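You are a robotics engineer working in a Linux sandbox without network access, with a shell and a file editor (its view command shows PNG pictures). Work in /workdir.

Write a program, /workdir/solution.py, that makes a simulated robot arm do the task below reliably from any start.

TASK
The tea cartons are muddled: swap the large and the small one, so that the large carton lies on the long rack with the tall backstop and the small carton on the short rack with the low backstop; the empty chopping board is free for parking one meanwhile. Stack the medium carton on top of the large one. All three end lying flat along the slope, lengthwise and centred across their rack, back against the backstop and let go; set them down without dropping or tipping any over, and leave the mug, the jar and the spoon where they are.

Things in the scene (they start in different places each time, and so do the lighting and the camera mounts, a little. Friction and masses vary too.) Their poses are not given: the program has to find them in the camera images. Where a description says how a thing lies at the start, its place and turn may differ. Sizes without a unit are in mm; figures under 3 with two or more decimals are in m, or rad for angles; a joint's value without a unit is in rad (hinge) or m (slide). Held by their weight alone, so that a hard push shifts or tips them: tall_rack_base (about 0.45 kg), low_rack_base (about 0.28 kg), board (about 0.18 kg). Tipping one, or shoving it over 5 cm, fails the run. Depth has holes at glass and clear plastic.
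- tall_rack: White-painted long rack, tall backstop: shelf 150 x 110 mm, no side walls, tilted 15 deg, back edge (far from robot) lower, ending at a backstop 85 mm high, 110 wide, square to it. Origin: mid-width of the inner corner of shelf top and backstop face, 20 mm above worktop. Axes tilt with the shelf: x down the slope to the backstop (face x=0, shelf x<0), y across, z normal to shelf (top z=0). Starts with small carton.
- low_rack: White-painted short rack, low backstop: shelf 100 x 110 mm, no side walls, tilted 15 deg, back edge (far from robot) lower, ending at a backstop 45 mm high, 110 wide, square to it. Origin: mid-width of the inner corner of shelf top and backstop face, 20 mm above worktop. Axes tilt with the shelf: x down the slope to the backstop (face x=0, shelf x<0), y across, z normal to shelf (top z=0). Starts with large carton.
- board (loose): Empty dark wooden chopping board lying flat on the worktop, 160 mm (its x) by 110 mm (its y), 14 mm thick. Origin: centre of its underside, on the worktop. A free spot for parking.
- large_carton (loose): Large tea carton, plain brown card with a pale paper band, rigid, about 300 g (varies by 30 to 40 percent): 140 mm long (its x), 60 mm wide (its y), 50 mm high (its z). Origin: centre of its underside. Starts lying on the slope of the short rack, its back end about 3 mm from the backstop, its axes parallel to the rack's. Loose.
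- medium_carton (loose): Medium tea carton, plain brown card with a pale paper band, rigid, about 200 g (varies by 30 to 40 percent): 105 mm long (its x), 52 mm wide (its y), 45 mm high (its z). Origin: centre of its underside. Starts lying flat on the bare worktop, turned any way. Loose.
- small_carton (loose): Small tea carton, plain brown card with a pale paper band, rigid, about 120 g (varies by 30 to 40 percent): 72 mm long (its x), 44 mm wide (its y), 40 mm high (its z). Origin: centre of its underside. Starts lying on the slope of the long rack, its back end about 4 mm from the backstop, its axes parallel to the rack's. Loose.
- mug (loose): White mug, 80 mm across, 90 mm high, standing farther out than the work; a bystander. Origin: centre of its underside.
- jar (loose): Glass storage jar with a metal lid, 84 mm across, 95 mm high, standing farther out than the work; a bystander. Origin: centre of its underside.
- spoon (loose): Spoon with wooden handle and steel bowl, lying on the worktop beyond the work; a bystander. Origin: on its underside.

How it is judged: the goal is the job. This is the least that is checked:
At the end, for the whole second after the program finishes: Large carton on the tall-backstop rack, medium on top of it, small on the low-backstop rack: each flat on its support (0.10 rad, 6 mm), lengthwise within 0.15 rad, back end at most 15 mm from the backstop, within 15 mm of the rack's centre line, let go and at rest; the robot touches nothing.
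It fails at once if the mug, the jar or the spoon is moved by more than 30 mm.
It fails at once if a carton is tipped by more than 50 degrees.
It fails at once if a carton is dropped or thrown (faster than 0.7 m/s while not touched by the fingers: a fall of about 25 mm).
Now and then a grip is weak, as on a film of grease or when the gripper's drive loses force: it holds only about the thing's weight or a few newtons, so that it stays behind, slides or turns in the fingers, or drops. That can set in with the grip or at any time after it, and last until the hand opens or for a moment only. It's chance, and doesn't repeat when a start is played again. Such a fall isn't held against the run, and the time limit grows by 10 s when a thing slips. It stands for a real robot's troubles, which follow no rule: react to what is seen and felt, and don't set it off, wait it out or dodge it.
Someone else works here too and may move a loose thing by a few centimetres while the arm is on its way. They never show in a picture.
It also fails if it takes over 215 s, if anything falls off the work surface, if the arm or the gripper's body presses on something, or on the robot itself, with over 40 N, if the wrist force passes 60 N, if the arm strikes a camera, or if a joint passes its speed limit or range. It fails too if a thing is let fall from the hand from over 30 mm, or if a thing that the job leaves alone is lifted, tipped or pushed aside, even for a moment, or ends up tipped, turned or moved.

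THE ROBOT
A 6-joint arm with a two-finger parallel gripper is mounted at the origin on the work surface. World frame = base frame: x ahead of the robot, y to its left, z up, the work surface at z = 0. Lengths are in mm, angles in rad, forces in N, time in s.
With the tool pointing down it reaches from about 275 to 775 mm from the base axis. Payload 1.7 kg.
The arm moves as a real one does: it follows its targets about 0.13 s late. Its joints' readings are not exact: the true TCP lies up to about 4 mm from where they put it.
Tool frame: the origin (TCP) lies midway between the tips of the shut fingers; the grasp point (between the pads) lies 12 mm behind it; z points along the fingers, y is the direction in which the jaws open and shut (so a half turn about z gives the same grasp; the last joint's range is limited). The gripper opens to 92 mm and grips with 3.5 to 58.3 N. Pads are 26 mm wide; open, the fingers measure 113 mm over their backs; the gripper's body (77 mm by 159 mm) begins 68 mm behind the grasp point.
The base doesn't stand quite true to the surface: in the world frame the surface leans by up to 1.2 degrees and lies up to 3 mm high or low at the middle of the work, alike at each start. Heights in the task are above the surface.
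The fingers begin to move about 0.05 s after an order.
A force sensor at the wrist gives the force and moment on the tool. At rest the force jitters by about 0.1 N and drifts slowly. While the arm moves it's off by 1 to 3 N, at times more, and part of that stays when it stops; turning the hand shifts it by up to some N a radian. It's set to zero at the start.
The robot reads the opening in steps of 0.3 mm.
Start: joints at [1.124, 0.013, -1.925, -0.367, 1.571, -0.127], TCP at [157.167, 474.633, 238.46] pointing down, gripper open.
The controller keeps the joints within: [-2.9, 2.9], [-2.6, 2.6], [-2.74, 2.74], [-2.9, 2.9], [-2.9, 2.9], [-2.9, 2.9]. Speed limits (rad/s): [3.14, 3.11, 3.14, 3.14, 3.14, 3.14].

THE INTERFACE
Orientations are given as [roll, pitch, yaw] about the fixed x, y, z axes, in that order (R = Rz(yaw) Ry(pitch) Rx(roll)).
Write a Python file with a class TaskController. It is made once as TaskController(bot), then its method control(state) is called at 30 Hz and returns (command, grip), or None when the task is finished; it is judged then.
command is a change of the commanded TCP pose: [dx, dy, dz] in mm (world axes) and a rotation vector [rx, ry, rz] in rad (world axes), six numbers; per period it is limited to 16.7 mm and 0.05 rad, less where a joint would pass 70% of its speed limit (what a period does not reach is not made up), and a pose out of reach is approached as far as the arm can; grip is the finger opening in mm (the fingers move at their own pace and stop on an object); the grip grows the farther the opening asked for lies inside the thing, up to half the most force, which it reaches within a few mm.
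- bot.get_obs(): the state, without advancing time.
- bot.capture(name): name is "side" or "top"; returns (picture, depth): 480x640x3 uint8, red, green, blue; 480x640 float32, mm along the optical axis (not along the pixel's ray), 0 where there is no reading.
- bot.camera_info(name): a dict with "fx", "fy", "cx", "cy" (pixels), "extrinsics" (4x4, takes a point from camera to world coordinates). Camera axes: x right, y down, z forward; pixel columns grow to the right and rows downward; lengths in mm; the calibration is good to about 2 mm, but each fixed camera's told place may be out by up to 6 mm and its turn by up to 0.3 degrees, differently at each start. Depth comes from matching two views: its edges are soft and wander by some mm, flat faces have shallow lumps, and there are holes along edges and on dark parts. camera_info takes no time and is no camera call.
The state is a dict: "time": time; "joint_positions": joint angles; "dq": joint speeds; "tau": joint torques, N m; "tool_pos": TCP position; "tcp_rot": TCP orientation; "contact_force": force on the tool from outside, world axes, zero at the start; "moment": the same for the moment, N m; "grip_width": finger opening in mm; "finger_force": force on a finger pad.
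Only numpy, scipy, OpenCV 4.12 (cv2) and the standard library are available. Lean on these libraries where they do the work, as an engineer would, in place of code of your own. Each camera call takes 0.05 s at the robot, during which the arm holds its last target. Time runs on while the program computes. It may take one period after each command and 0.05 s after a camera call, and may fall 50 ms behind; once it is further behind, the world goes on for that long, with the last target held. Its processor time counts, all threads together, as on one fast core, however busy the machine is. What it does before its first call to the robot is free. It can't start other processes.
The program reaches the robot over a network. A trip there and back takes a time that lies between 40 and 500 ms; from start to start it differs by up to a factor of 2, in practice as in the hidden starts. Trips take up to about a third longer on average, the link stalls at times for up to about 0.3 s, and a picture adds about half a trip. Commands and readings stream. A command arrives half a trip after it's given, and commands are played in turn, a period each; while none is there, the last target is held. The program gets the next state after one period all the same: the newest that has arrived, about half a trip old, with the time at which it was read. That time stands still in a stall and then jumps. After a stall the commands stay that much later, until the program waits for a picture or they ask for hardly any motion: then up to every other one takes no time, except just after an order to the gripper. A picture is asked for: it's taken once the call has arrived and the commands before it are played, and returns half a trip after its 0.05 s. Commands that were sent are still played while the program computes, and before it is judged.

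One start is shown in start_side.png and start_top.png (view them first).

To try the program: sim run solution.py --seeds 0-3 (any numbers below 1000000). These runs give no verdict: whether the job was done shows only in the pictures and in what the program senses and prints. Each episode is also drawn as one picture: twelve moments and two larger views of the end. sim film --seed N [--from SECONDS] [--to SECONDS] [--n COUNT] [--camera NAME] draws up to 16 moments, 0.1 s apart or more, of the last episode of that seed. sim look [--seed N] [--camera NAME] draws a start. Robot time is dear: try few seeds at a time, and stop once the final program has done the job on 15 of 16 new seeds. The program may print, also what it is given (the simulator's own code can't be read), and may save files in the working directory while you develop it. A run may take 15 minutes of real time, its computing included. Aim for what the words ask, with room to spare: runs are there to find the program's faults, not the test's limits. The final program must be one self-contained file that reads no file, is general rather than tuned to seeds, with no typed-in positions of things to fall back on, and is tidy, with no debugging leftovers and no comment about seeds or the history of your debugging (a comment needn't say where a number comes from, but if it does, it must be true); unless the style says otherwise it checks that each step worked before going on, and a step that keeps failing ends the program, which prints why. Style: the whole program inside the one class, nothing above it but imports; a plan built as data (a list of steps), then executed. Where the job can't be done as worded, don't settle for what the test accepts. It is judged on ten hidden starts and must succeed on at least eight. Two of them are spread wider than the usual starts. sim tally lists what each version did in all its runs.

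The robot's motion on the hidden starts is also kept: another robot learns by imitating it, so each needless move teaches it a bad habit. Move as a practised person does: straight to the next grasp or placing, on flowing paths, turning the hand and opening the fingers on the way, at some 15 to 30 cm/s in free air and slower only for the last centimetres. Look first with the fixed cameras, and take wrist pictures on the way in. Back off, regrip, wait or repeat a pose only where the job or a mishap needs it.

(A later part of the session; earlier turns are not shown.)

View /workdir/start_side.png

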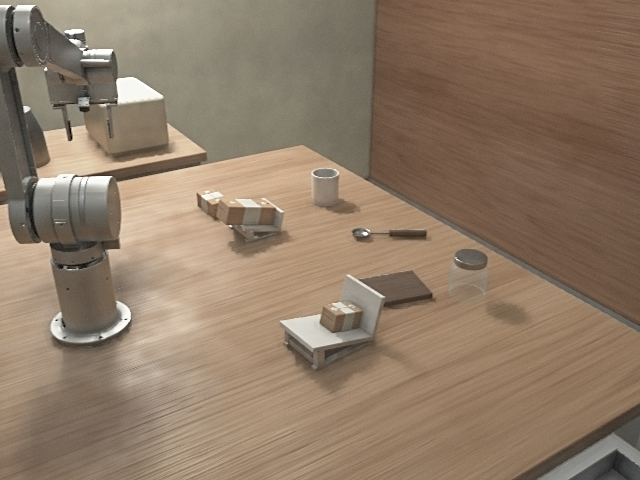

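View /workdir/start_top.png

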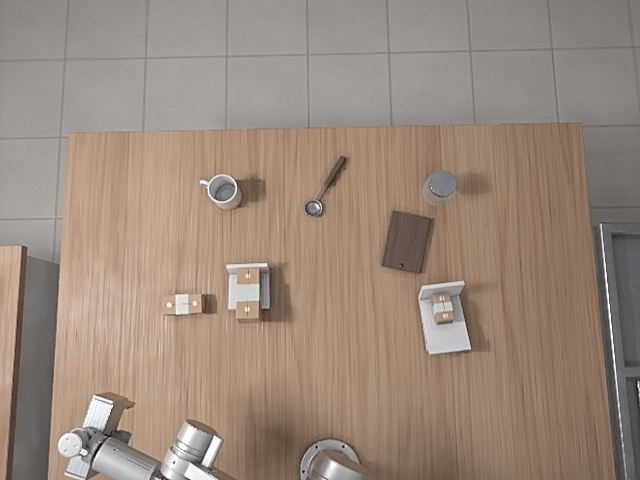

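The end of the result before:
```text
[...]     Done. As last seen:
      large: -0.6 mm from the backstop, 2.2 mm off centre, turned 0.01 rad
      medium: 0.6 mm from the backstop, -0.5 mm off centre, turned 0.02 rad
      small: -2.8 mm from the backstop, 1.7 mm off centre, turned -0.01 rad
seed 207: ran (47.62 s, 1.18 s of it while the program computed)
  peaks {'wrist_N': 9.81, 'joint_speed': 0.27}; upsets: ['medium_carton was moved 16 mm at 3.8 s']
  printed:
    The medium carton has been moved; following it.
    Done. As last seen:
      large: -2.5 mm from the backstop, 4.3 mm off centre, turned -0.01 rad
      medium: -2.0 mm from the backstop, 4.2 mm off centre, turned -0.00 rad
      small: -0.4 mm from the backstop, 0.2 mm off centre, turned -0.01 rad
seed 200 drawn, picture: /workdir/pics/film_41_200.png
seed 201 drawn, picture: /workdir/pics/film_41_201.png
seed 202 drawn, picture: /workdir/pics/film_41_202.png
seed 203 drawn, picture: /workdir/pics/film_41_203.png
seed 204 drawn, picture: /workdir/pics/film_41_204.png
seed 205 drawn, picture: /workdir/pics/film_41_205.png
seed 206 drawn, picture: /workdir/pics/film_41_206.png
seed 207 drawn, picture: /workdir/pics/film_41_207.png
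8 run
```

```bash
cd /workdir; sim run solution.py --seeds 208-215 | sed 's/peaks (.*): {/peaks {/' | grep -v drawn; python3 - <<'E'
import cv2,glob,numpy as np
for o,r in(('a',range(200,208)),('b',range(208,216))):
    T=[]
    for s in r:
        im=cv2.imread(glob.glob('pics/film_*_%d.png'%s)[0])[-450:];t=np.hstack([im[100:400,70:530],im[80:380,680:1180]]).copy();cv2.putText(t,str(s),(5,20),0,.7,(0,255,255),2);T.append(t)
    cv2.imwrite(o+'.png',np.vstack([np.hstack(T[i:i+2]) for i in range(0,8,2)]))
E
```

View /workdir/a.png

View /workdir/b.png

```text
seed 208: ran (46.77 s, 1.12 s of it while the program computed)
  peaks {'wrist_N': 8.53, 'joint_speed': 0.25}
  printed:
    Done. As last seen:
      large: -0.4 mm from the backstop, 1.6 mm off centre, turned -0.02 rad
      medium: 0.8 mm from the backstop, 0.2 mm off centre, turned -0.01 rad
      small: -1.1 mm from the backstop, 0.3 mm off centre, turned 0.00 rad
seed 209: ran (52.55 s, 1.06 s of it while the program computed)
  peaks {'wrist_N': 9.66, 'joint_speed': 0.37}
  printed:
    The grip on the small carton feels weak; gripping it afresh.
    Done. As last seen:
      large: -0.1 mm from the backstop, -0.5 mm off centre, turned -0.01 rad
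      medium: 0.2 mm from the backstop, -0.1 mm off centre, turned -0.00 rad
      small: -1.5 mm from the backstop, 1.9 mm off centre, turned -0.01 rad
seed 210: ran (52.36 s, 1.2 s of it while the program computed)
  peaks {'wrist_N': 7.77, 'joint_speed': 0.49}; upsets: ['medium_carton was moved 23 mm at 11.5 s']
  printed:
    16.3 s, step ('place', 'large', 'tall shelf'): the carton slipped out of the fingers
    Done. As last seen:
      large: -1.5 mm from the backstop, 1.4 mm off centre, turned -0.00 rad
      medium: -1.6 mm from the backstop, 2.0 mm off centre, turned -0.02 rad
      small: -1.2 mm from the backstop, 0.5 mm off centre, turned -0.02 rad
seed 211: ran (48.13 s, 1.02 s of it while the program computed)
  peaks {'wrist_N': 7.24, 'joint_speed': 0.29}; upsets: ['medium_carton was moved 22 mm at 7.3 s']
  printed:
    The medium carton has been moved; following it.
    Done. As last seen:
      large: -0.2 mm from the backstop, 0.3 mm off centre, turned 0.01 rad
      medium: 0.9 mm from the backstop, -0.2 mm off centre, turned -0.03 rad
      small: 0.8 mm from the backstop, -2.6 mm off centre, turned 0.01 rad
seed 212: ran (43.26 s, 1.06 s of it while the program computed)
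  peaks {'wrist_N': 6.55, 'joint_speed': 0.34}
  printed:
    Done. As last seen:
      large: -1.7 mm from the backstop, 1.0 mm off centre, turned -0.00 rad
      medium: -1.3 mm from the backstop, 1.4 mm off centre, turned -0.00 rad
      small: -1.0 mm from the backstop, 1.0 mm off centre, turned 0.02 rad
seed 213: ran (47.43 s, 1.06 s of it while the program computed)
  peaks {'wrist_N': 10.85, 'joint_speed': 0.37}
  printed:
    Done. As last seen:
      large: -1.8 mm from the backstop, 1.8 mm off centre, turned -0.01 rad
      medium: -1.5 mm from the backstop, 0.2 mm off centre, turned -0.00 rad
      small: -1.0 mm from the backstop, 2.0 mm off centre, turned -0.01 rad
seed 214: ran (45.22 s, 1.04 s of it while the program computed)
  peaks {'wrist_N': 9.83, 'joint_speed': 0.39}; upsets: ['medium_carton was moved 24 mm at 8.5 s']
  printed:
    The medium carton has been moved; following it.
    Done. As last seen:
      large: -1.8 mm from the backstop, 3.6 mm off centre, turned 0.00 rad
      medium: -0.9 mm from the backstop, 2.6 mm off centre, turned -0.01 rad
      small: 1.1 mm from the backstop, -0.0 mm off centre, turned -0.01 rad
seed 215: ran (47.79 s, 1.15 s of it while the program computed)
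  peaks {'wrist_N': 10.87, 'joint_speed': 0.35}; upsets: ['medium_carton was moved 25 mm at 4.0 s']
  printed:
    The medium carton has been moved; following it.
    Done. As last seen:
      large: -1.2 mm from the backstop, 0.7 mm off centre, turned 0.02 rad
      medium: -0.5 mm from the backstop, 0.7 mm off centre, turned 0.01 rad
      small: -0.2 mm from the backstop, 0.0 mm off centre, turned -0.02 rad
8 run
```

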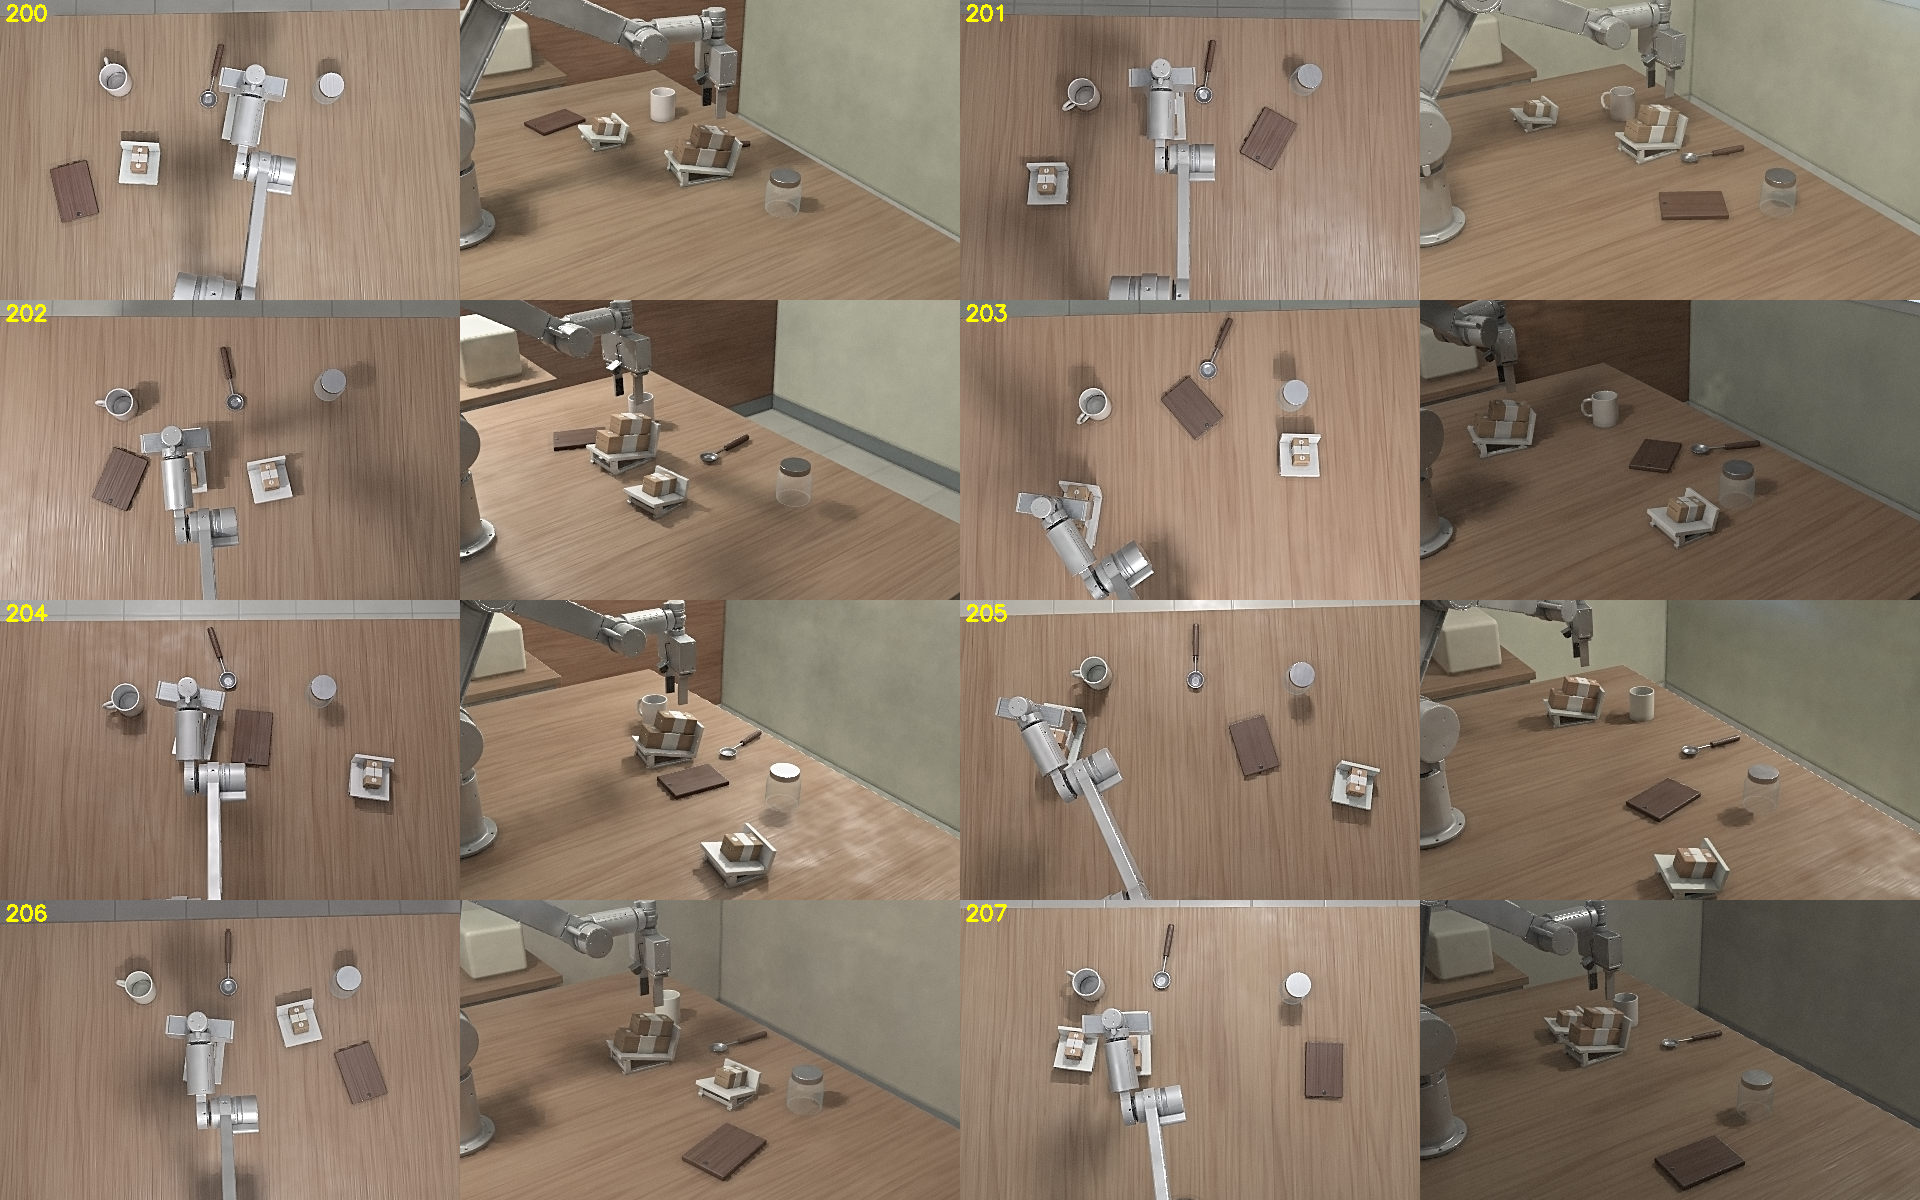

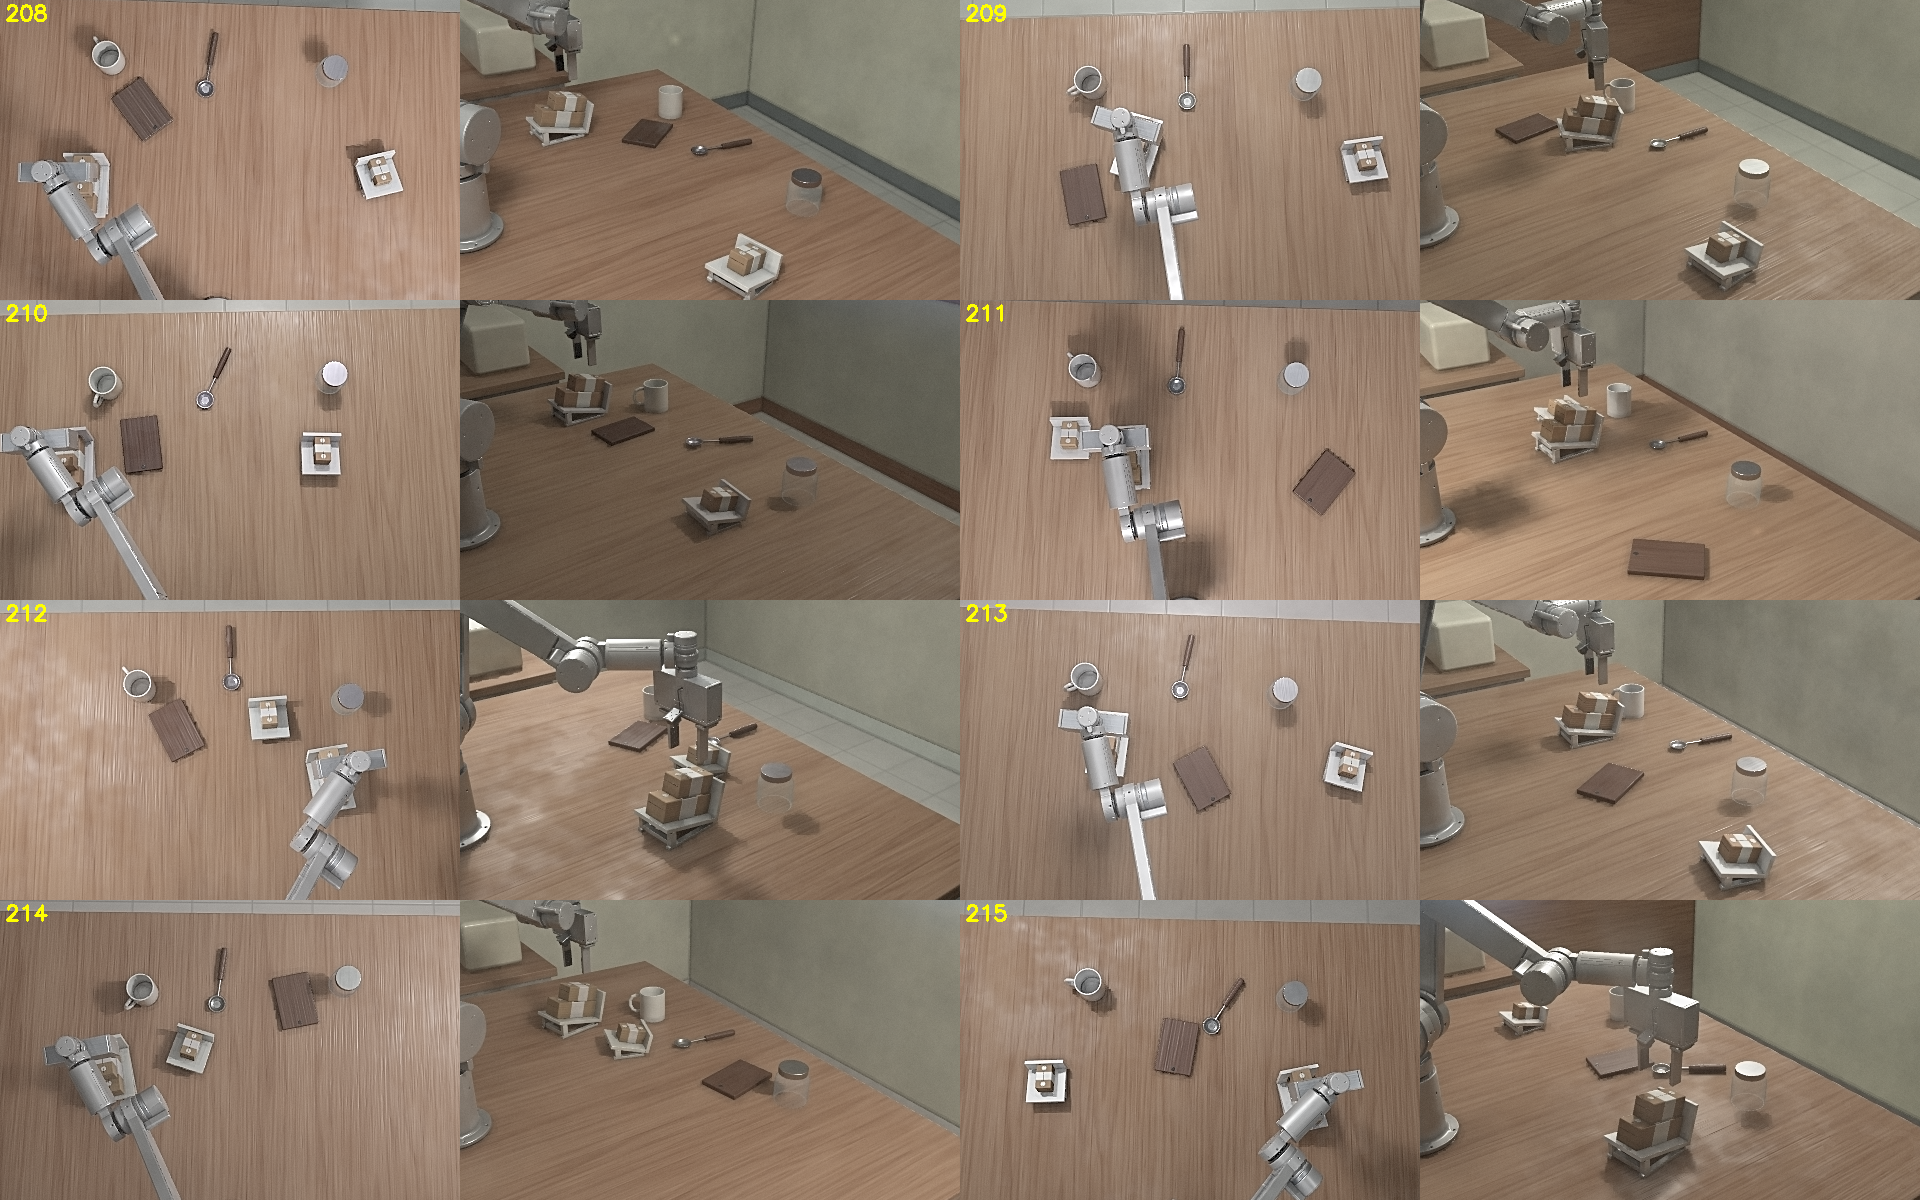

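```bash
cd /workdir; A=$(sim film --seed 200 --from 36.3 --to 38.4 --n 8 | awk '{print $NF}'); B=$(sim film --seed 210 --from 15.4 --to 17.5 --n 8| awk '{print $NF}'); python3 -c "
import cv2,numpy as np;cv2.imwrite('/tmp/s.png',np.vstack([cv2.imread('$A'),cv2.imread('$B')]))"
mkdir -p dev; for f in *.py *.sh a.png b.png data; do [ $f = solution.py ] || mv $f dev/; done; rm -rf __pycache__; ls; sim tally; grep -nE 'seed|debug|open\(|pickle' solution.py; grep -n '^[^ ]' solution.py
```

View /tmp/s.png

```text
dev
pics
solution.py
start_side.png
start_top.png
version 1, probe.py: 8 runs, on seeds 0-7; peak wrist force 0 N, highest fall 0 mm, largest shift of a thing to be left alone 0 mm
version 2, dbg.py: 2 runs, on seeds 0-1; peak wrist force 13 N, highest fall 0 mm, largest shift of a thing to be left alone 1 mm
version 3, dbg.py: 6 runs, on seeds 2-7; peak wrist force 11 N, highest fall 0 mm, largest shift of a thing to be left alone 0 mm
version 4, dbg.py: 4 runs, on seeds 8-11; peak wrist force 12 N, highest fall 81 mm, largest shift of a thing to be left alone 30 mm
version 5, dbg.py: 4 runs, on seeds 12-15; peak wrist force 62 N, highest fall 48 mm, largest shift of a thing to be left alone 0 mm
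version 6, dbg.py: 1 runs, on seeds 14; peak wrist force 32 N, highest fall 40 mm, largest shift of a thing to be left alone 1 mm
version 7, solution.py: 8 runs, on seeds 100-107; peak wrist force 11 N, highest fall 0 mm, largest shift of a thing to be left alone 1 mm
version 8, solution.py as it stands: 16 runs, on seeds 200-215; peak wrist force 11 N, highest fall 23 mm, largest shift of a thing to be left alone 1 mm
1:import itertools
2:from types import SimpleNamespace
4:import cv2
5:import numpy as np
6:from scipy import ndimage
7:from scipy.interpolate import BSpline
8:from scipy.optimize import approx_fprime
9:from scipy.spatial.transform import Rotation
12:class TaskController:
```

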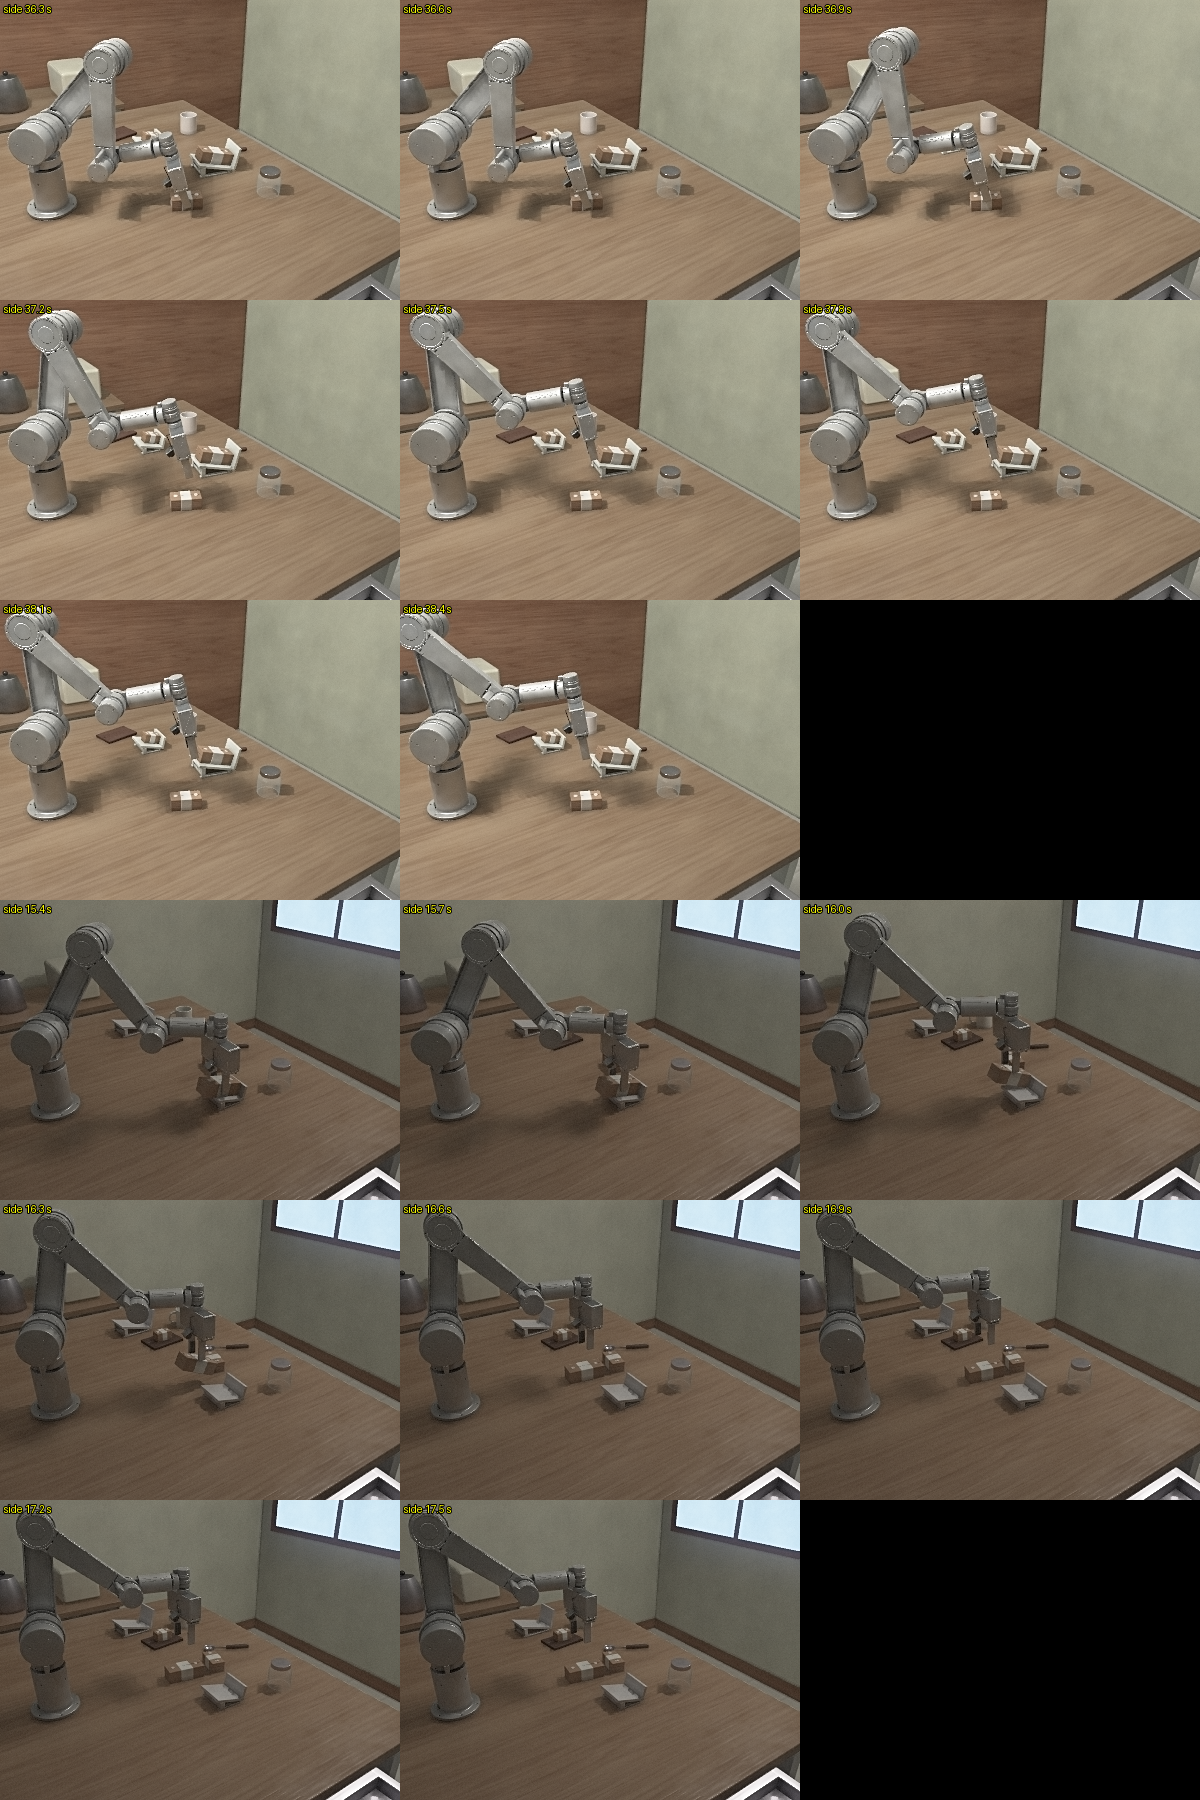

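```bash
cd /workdir; python3 - <<'E'
import pickle,cv2,numpy as np
R=[]
for i in (65900,44251,70652,40806):
    P=[p for p in pickle.load(open('dev/data/r%d.pkl'%i,'rb'))[1] if p['cam']=='side']
    a,b=(p['pic'][0][140:400,160:560,::-1] for p in (P[0],P[-1]))
    R.append(np.hstack([a,b,cv2.convertScaleAbs(cv2.absdiff(a,b),alpha=3)]))
cv2.imwrite('/tmp/s.png',cv2.resize(np.vstack(R),None,fx=1.4,fy=1.4))
E
sim film --seed 9 --from 16.5 --to 17.7 --n 6 | awk '{print $NF}' | xargs -I{} cp {} /tmp/f.png
```

View /tmp/s.png

View /tmp/f.png

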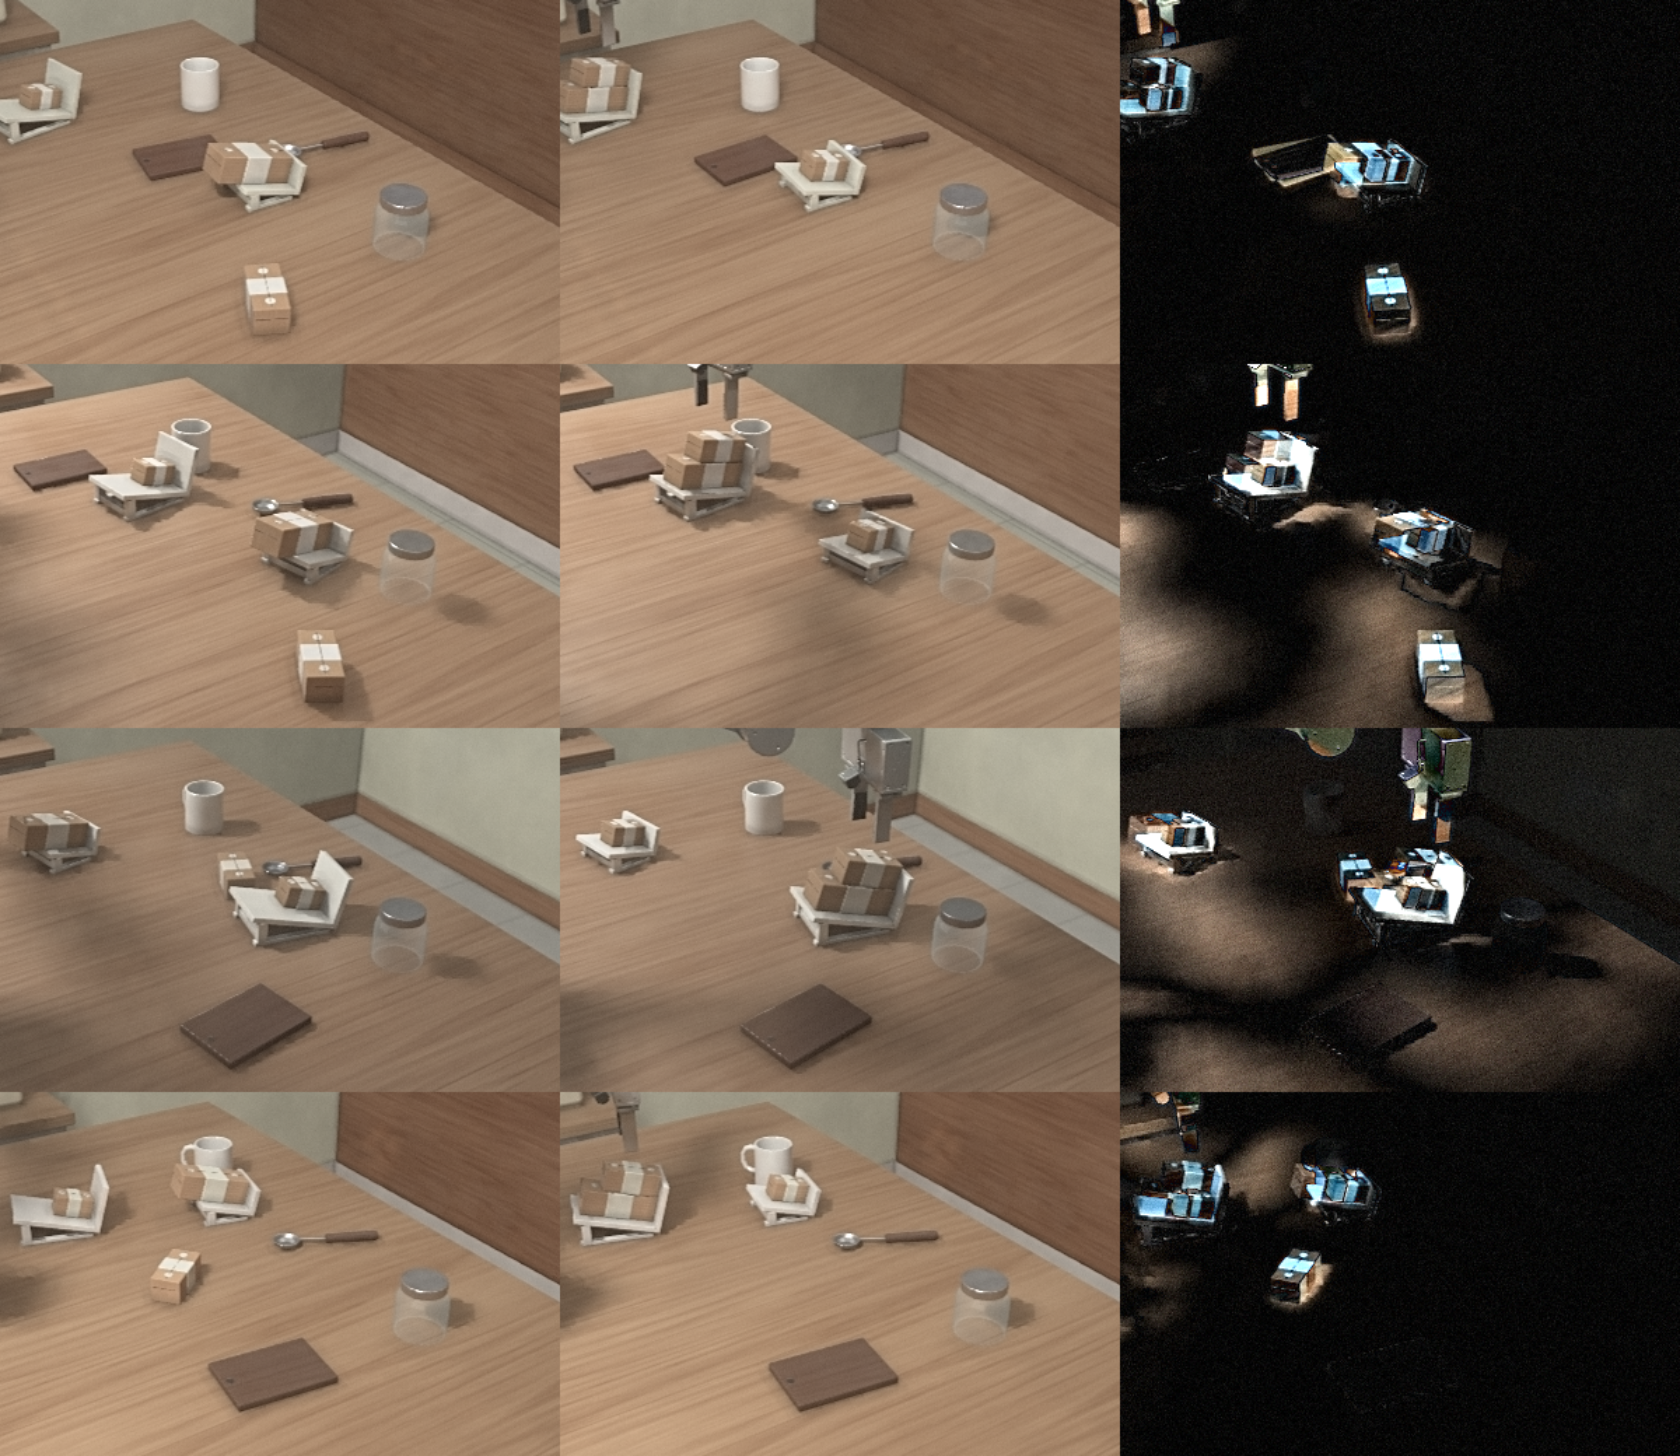

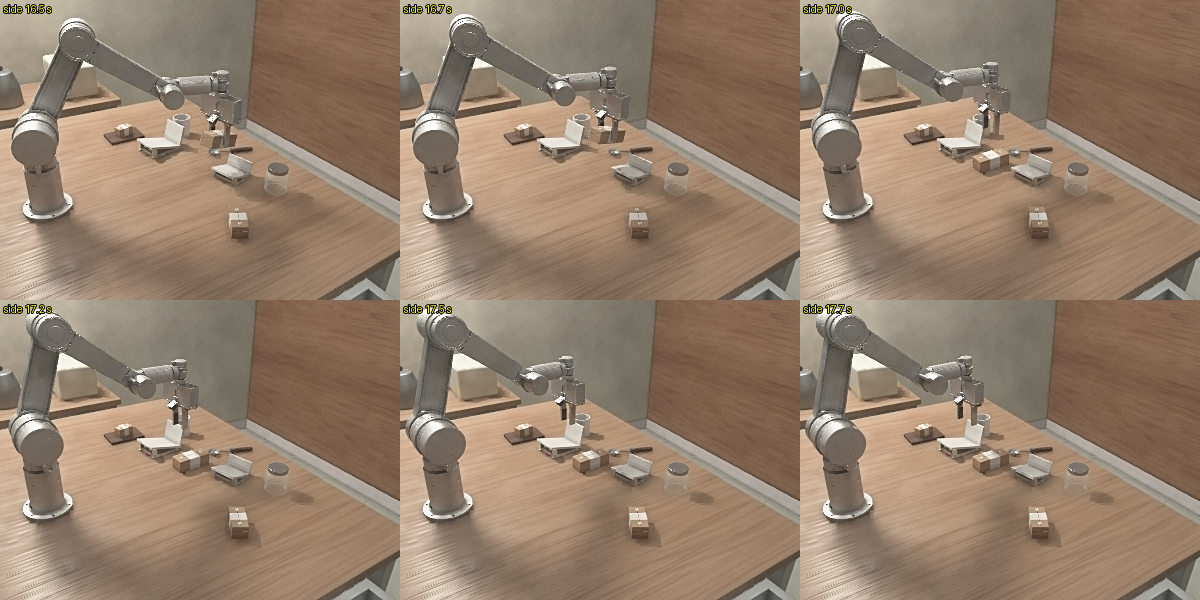

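```bash
cd /workdir; python3 - <<'E'
import pickle,cv2,numpy as np
P=[p for p in pickle.load(open('dev/data/r65900.pkl','rb'))[1] if p['cam']=='side'][:6]
T=[]
for p in P:
    t=cv2.resize(p['pic'][0][195:295,225:385,::-1],None,fx=3.5,fy=3.5,interpolation=cv2.INTER_CUBIC);t[::50,:,1]=160;t[:,::50,1]=160;cv2.putText(t,'%.1f %s'%(p['t'],p['step']),(3,18),0,.6,(0,255,255));T.append(t)
cv2.imwrite('/tmp/s.png',np.vstack([np.hstack(T[:3]),np.hstack(T[3:])]))
E
sim film --seed 8 --from 7.4 --to 8.3 --n 9 | awk '{print $NF}' | xargs -I{} cp {} /tmp/f.png
```

View /tmp/s.png

View /tmp/f.png

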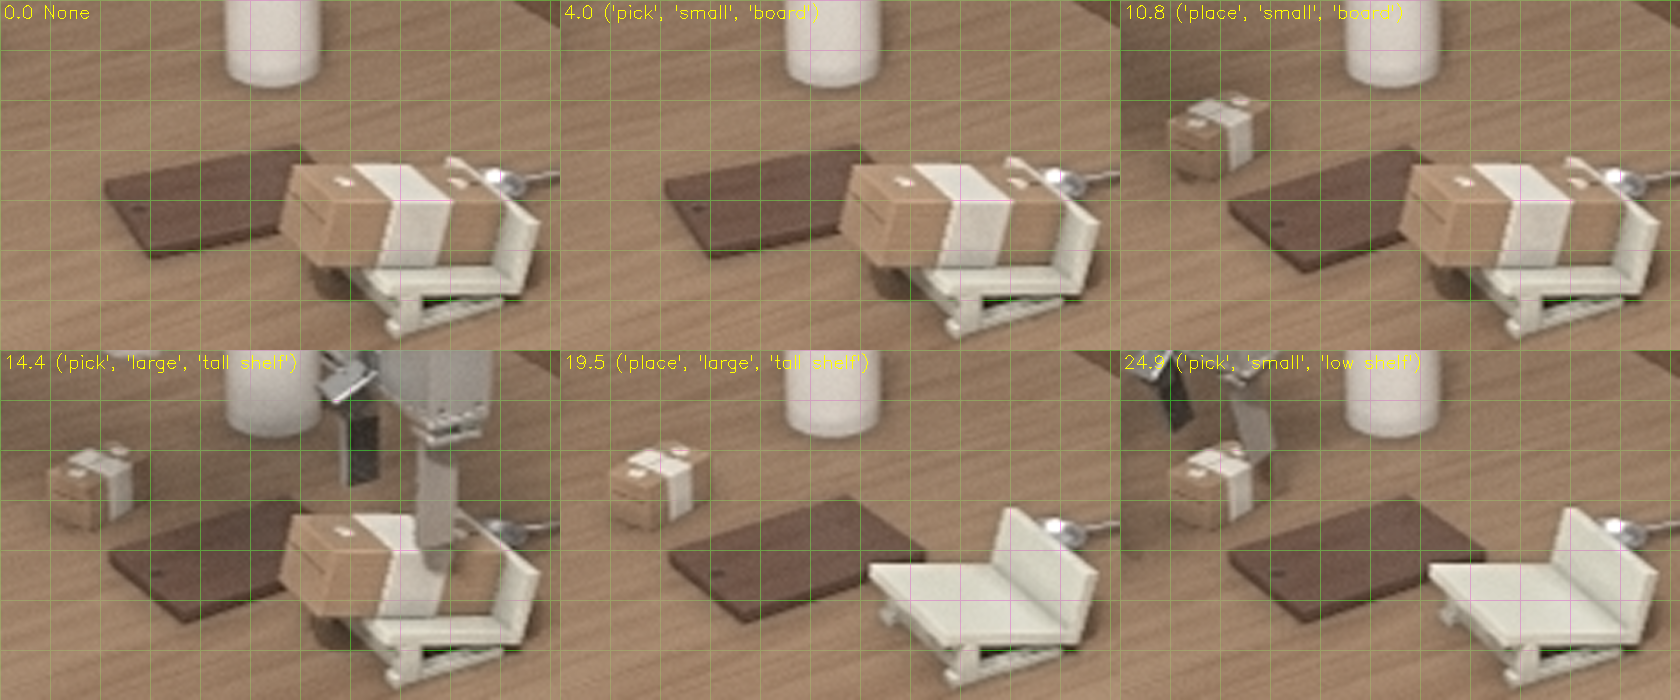

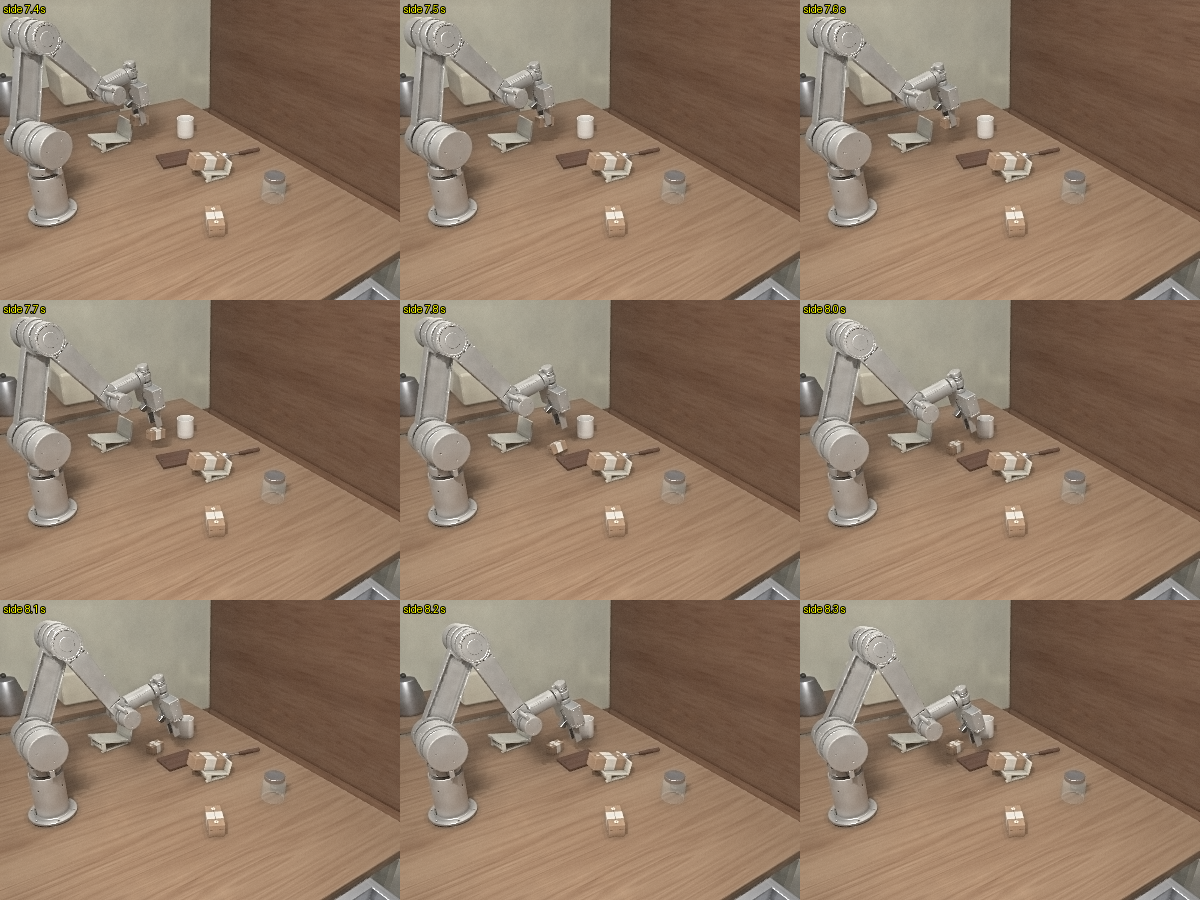

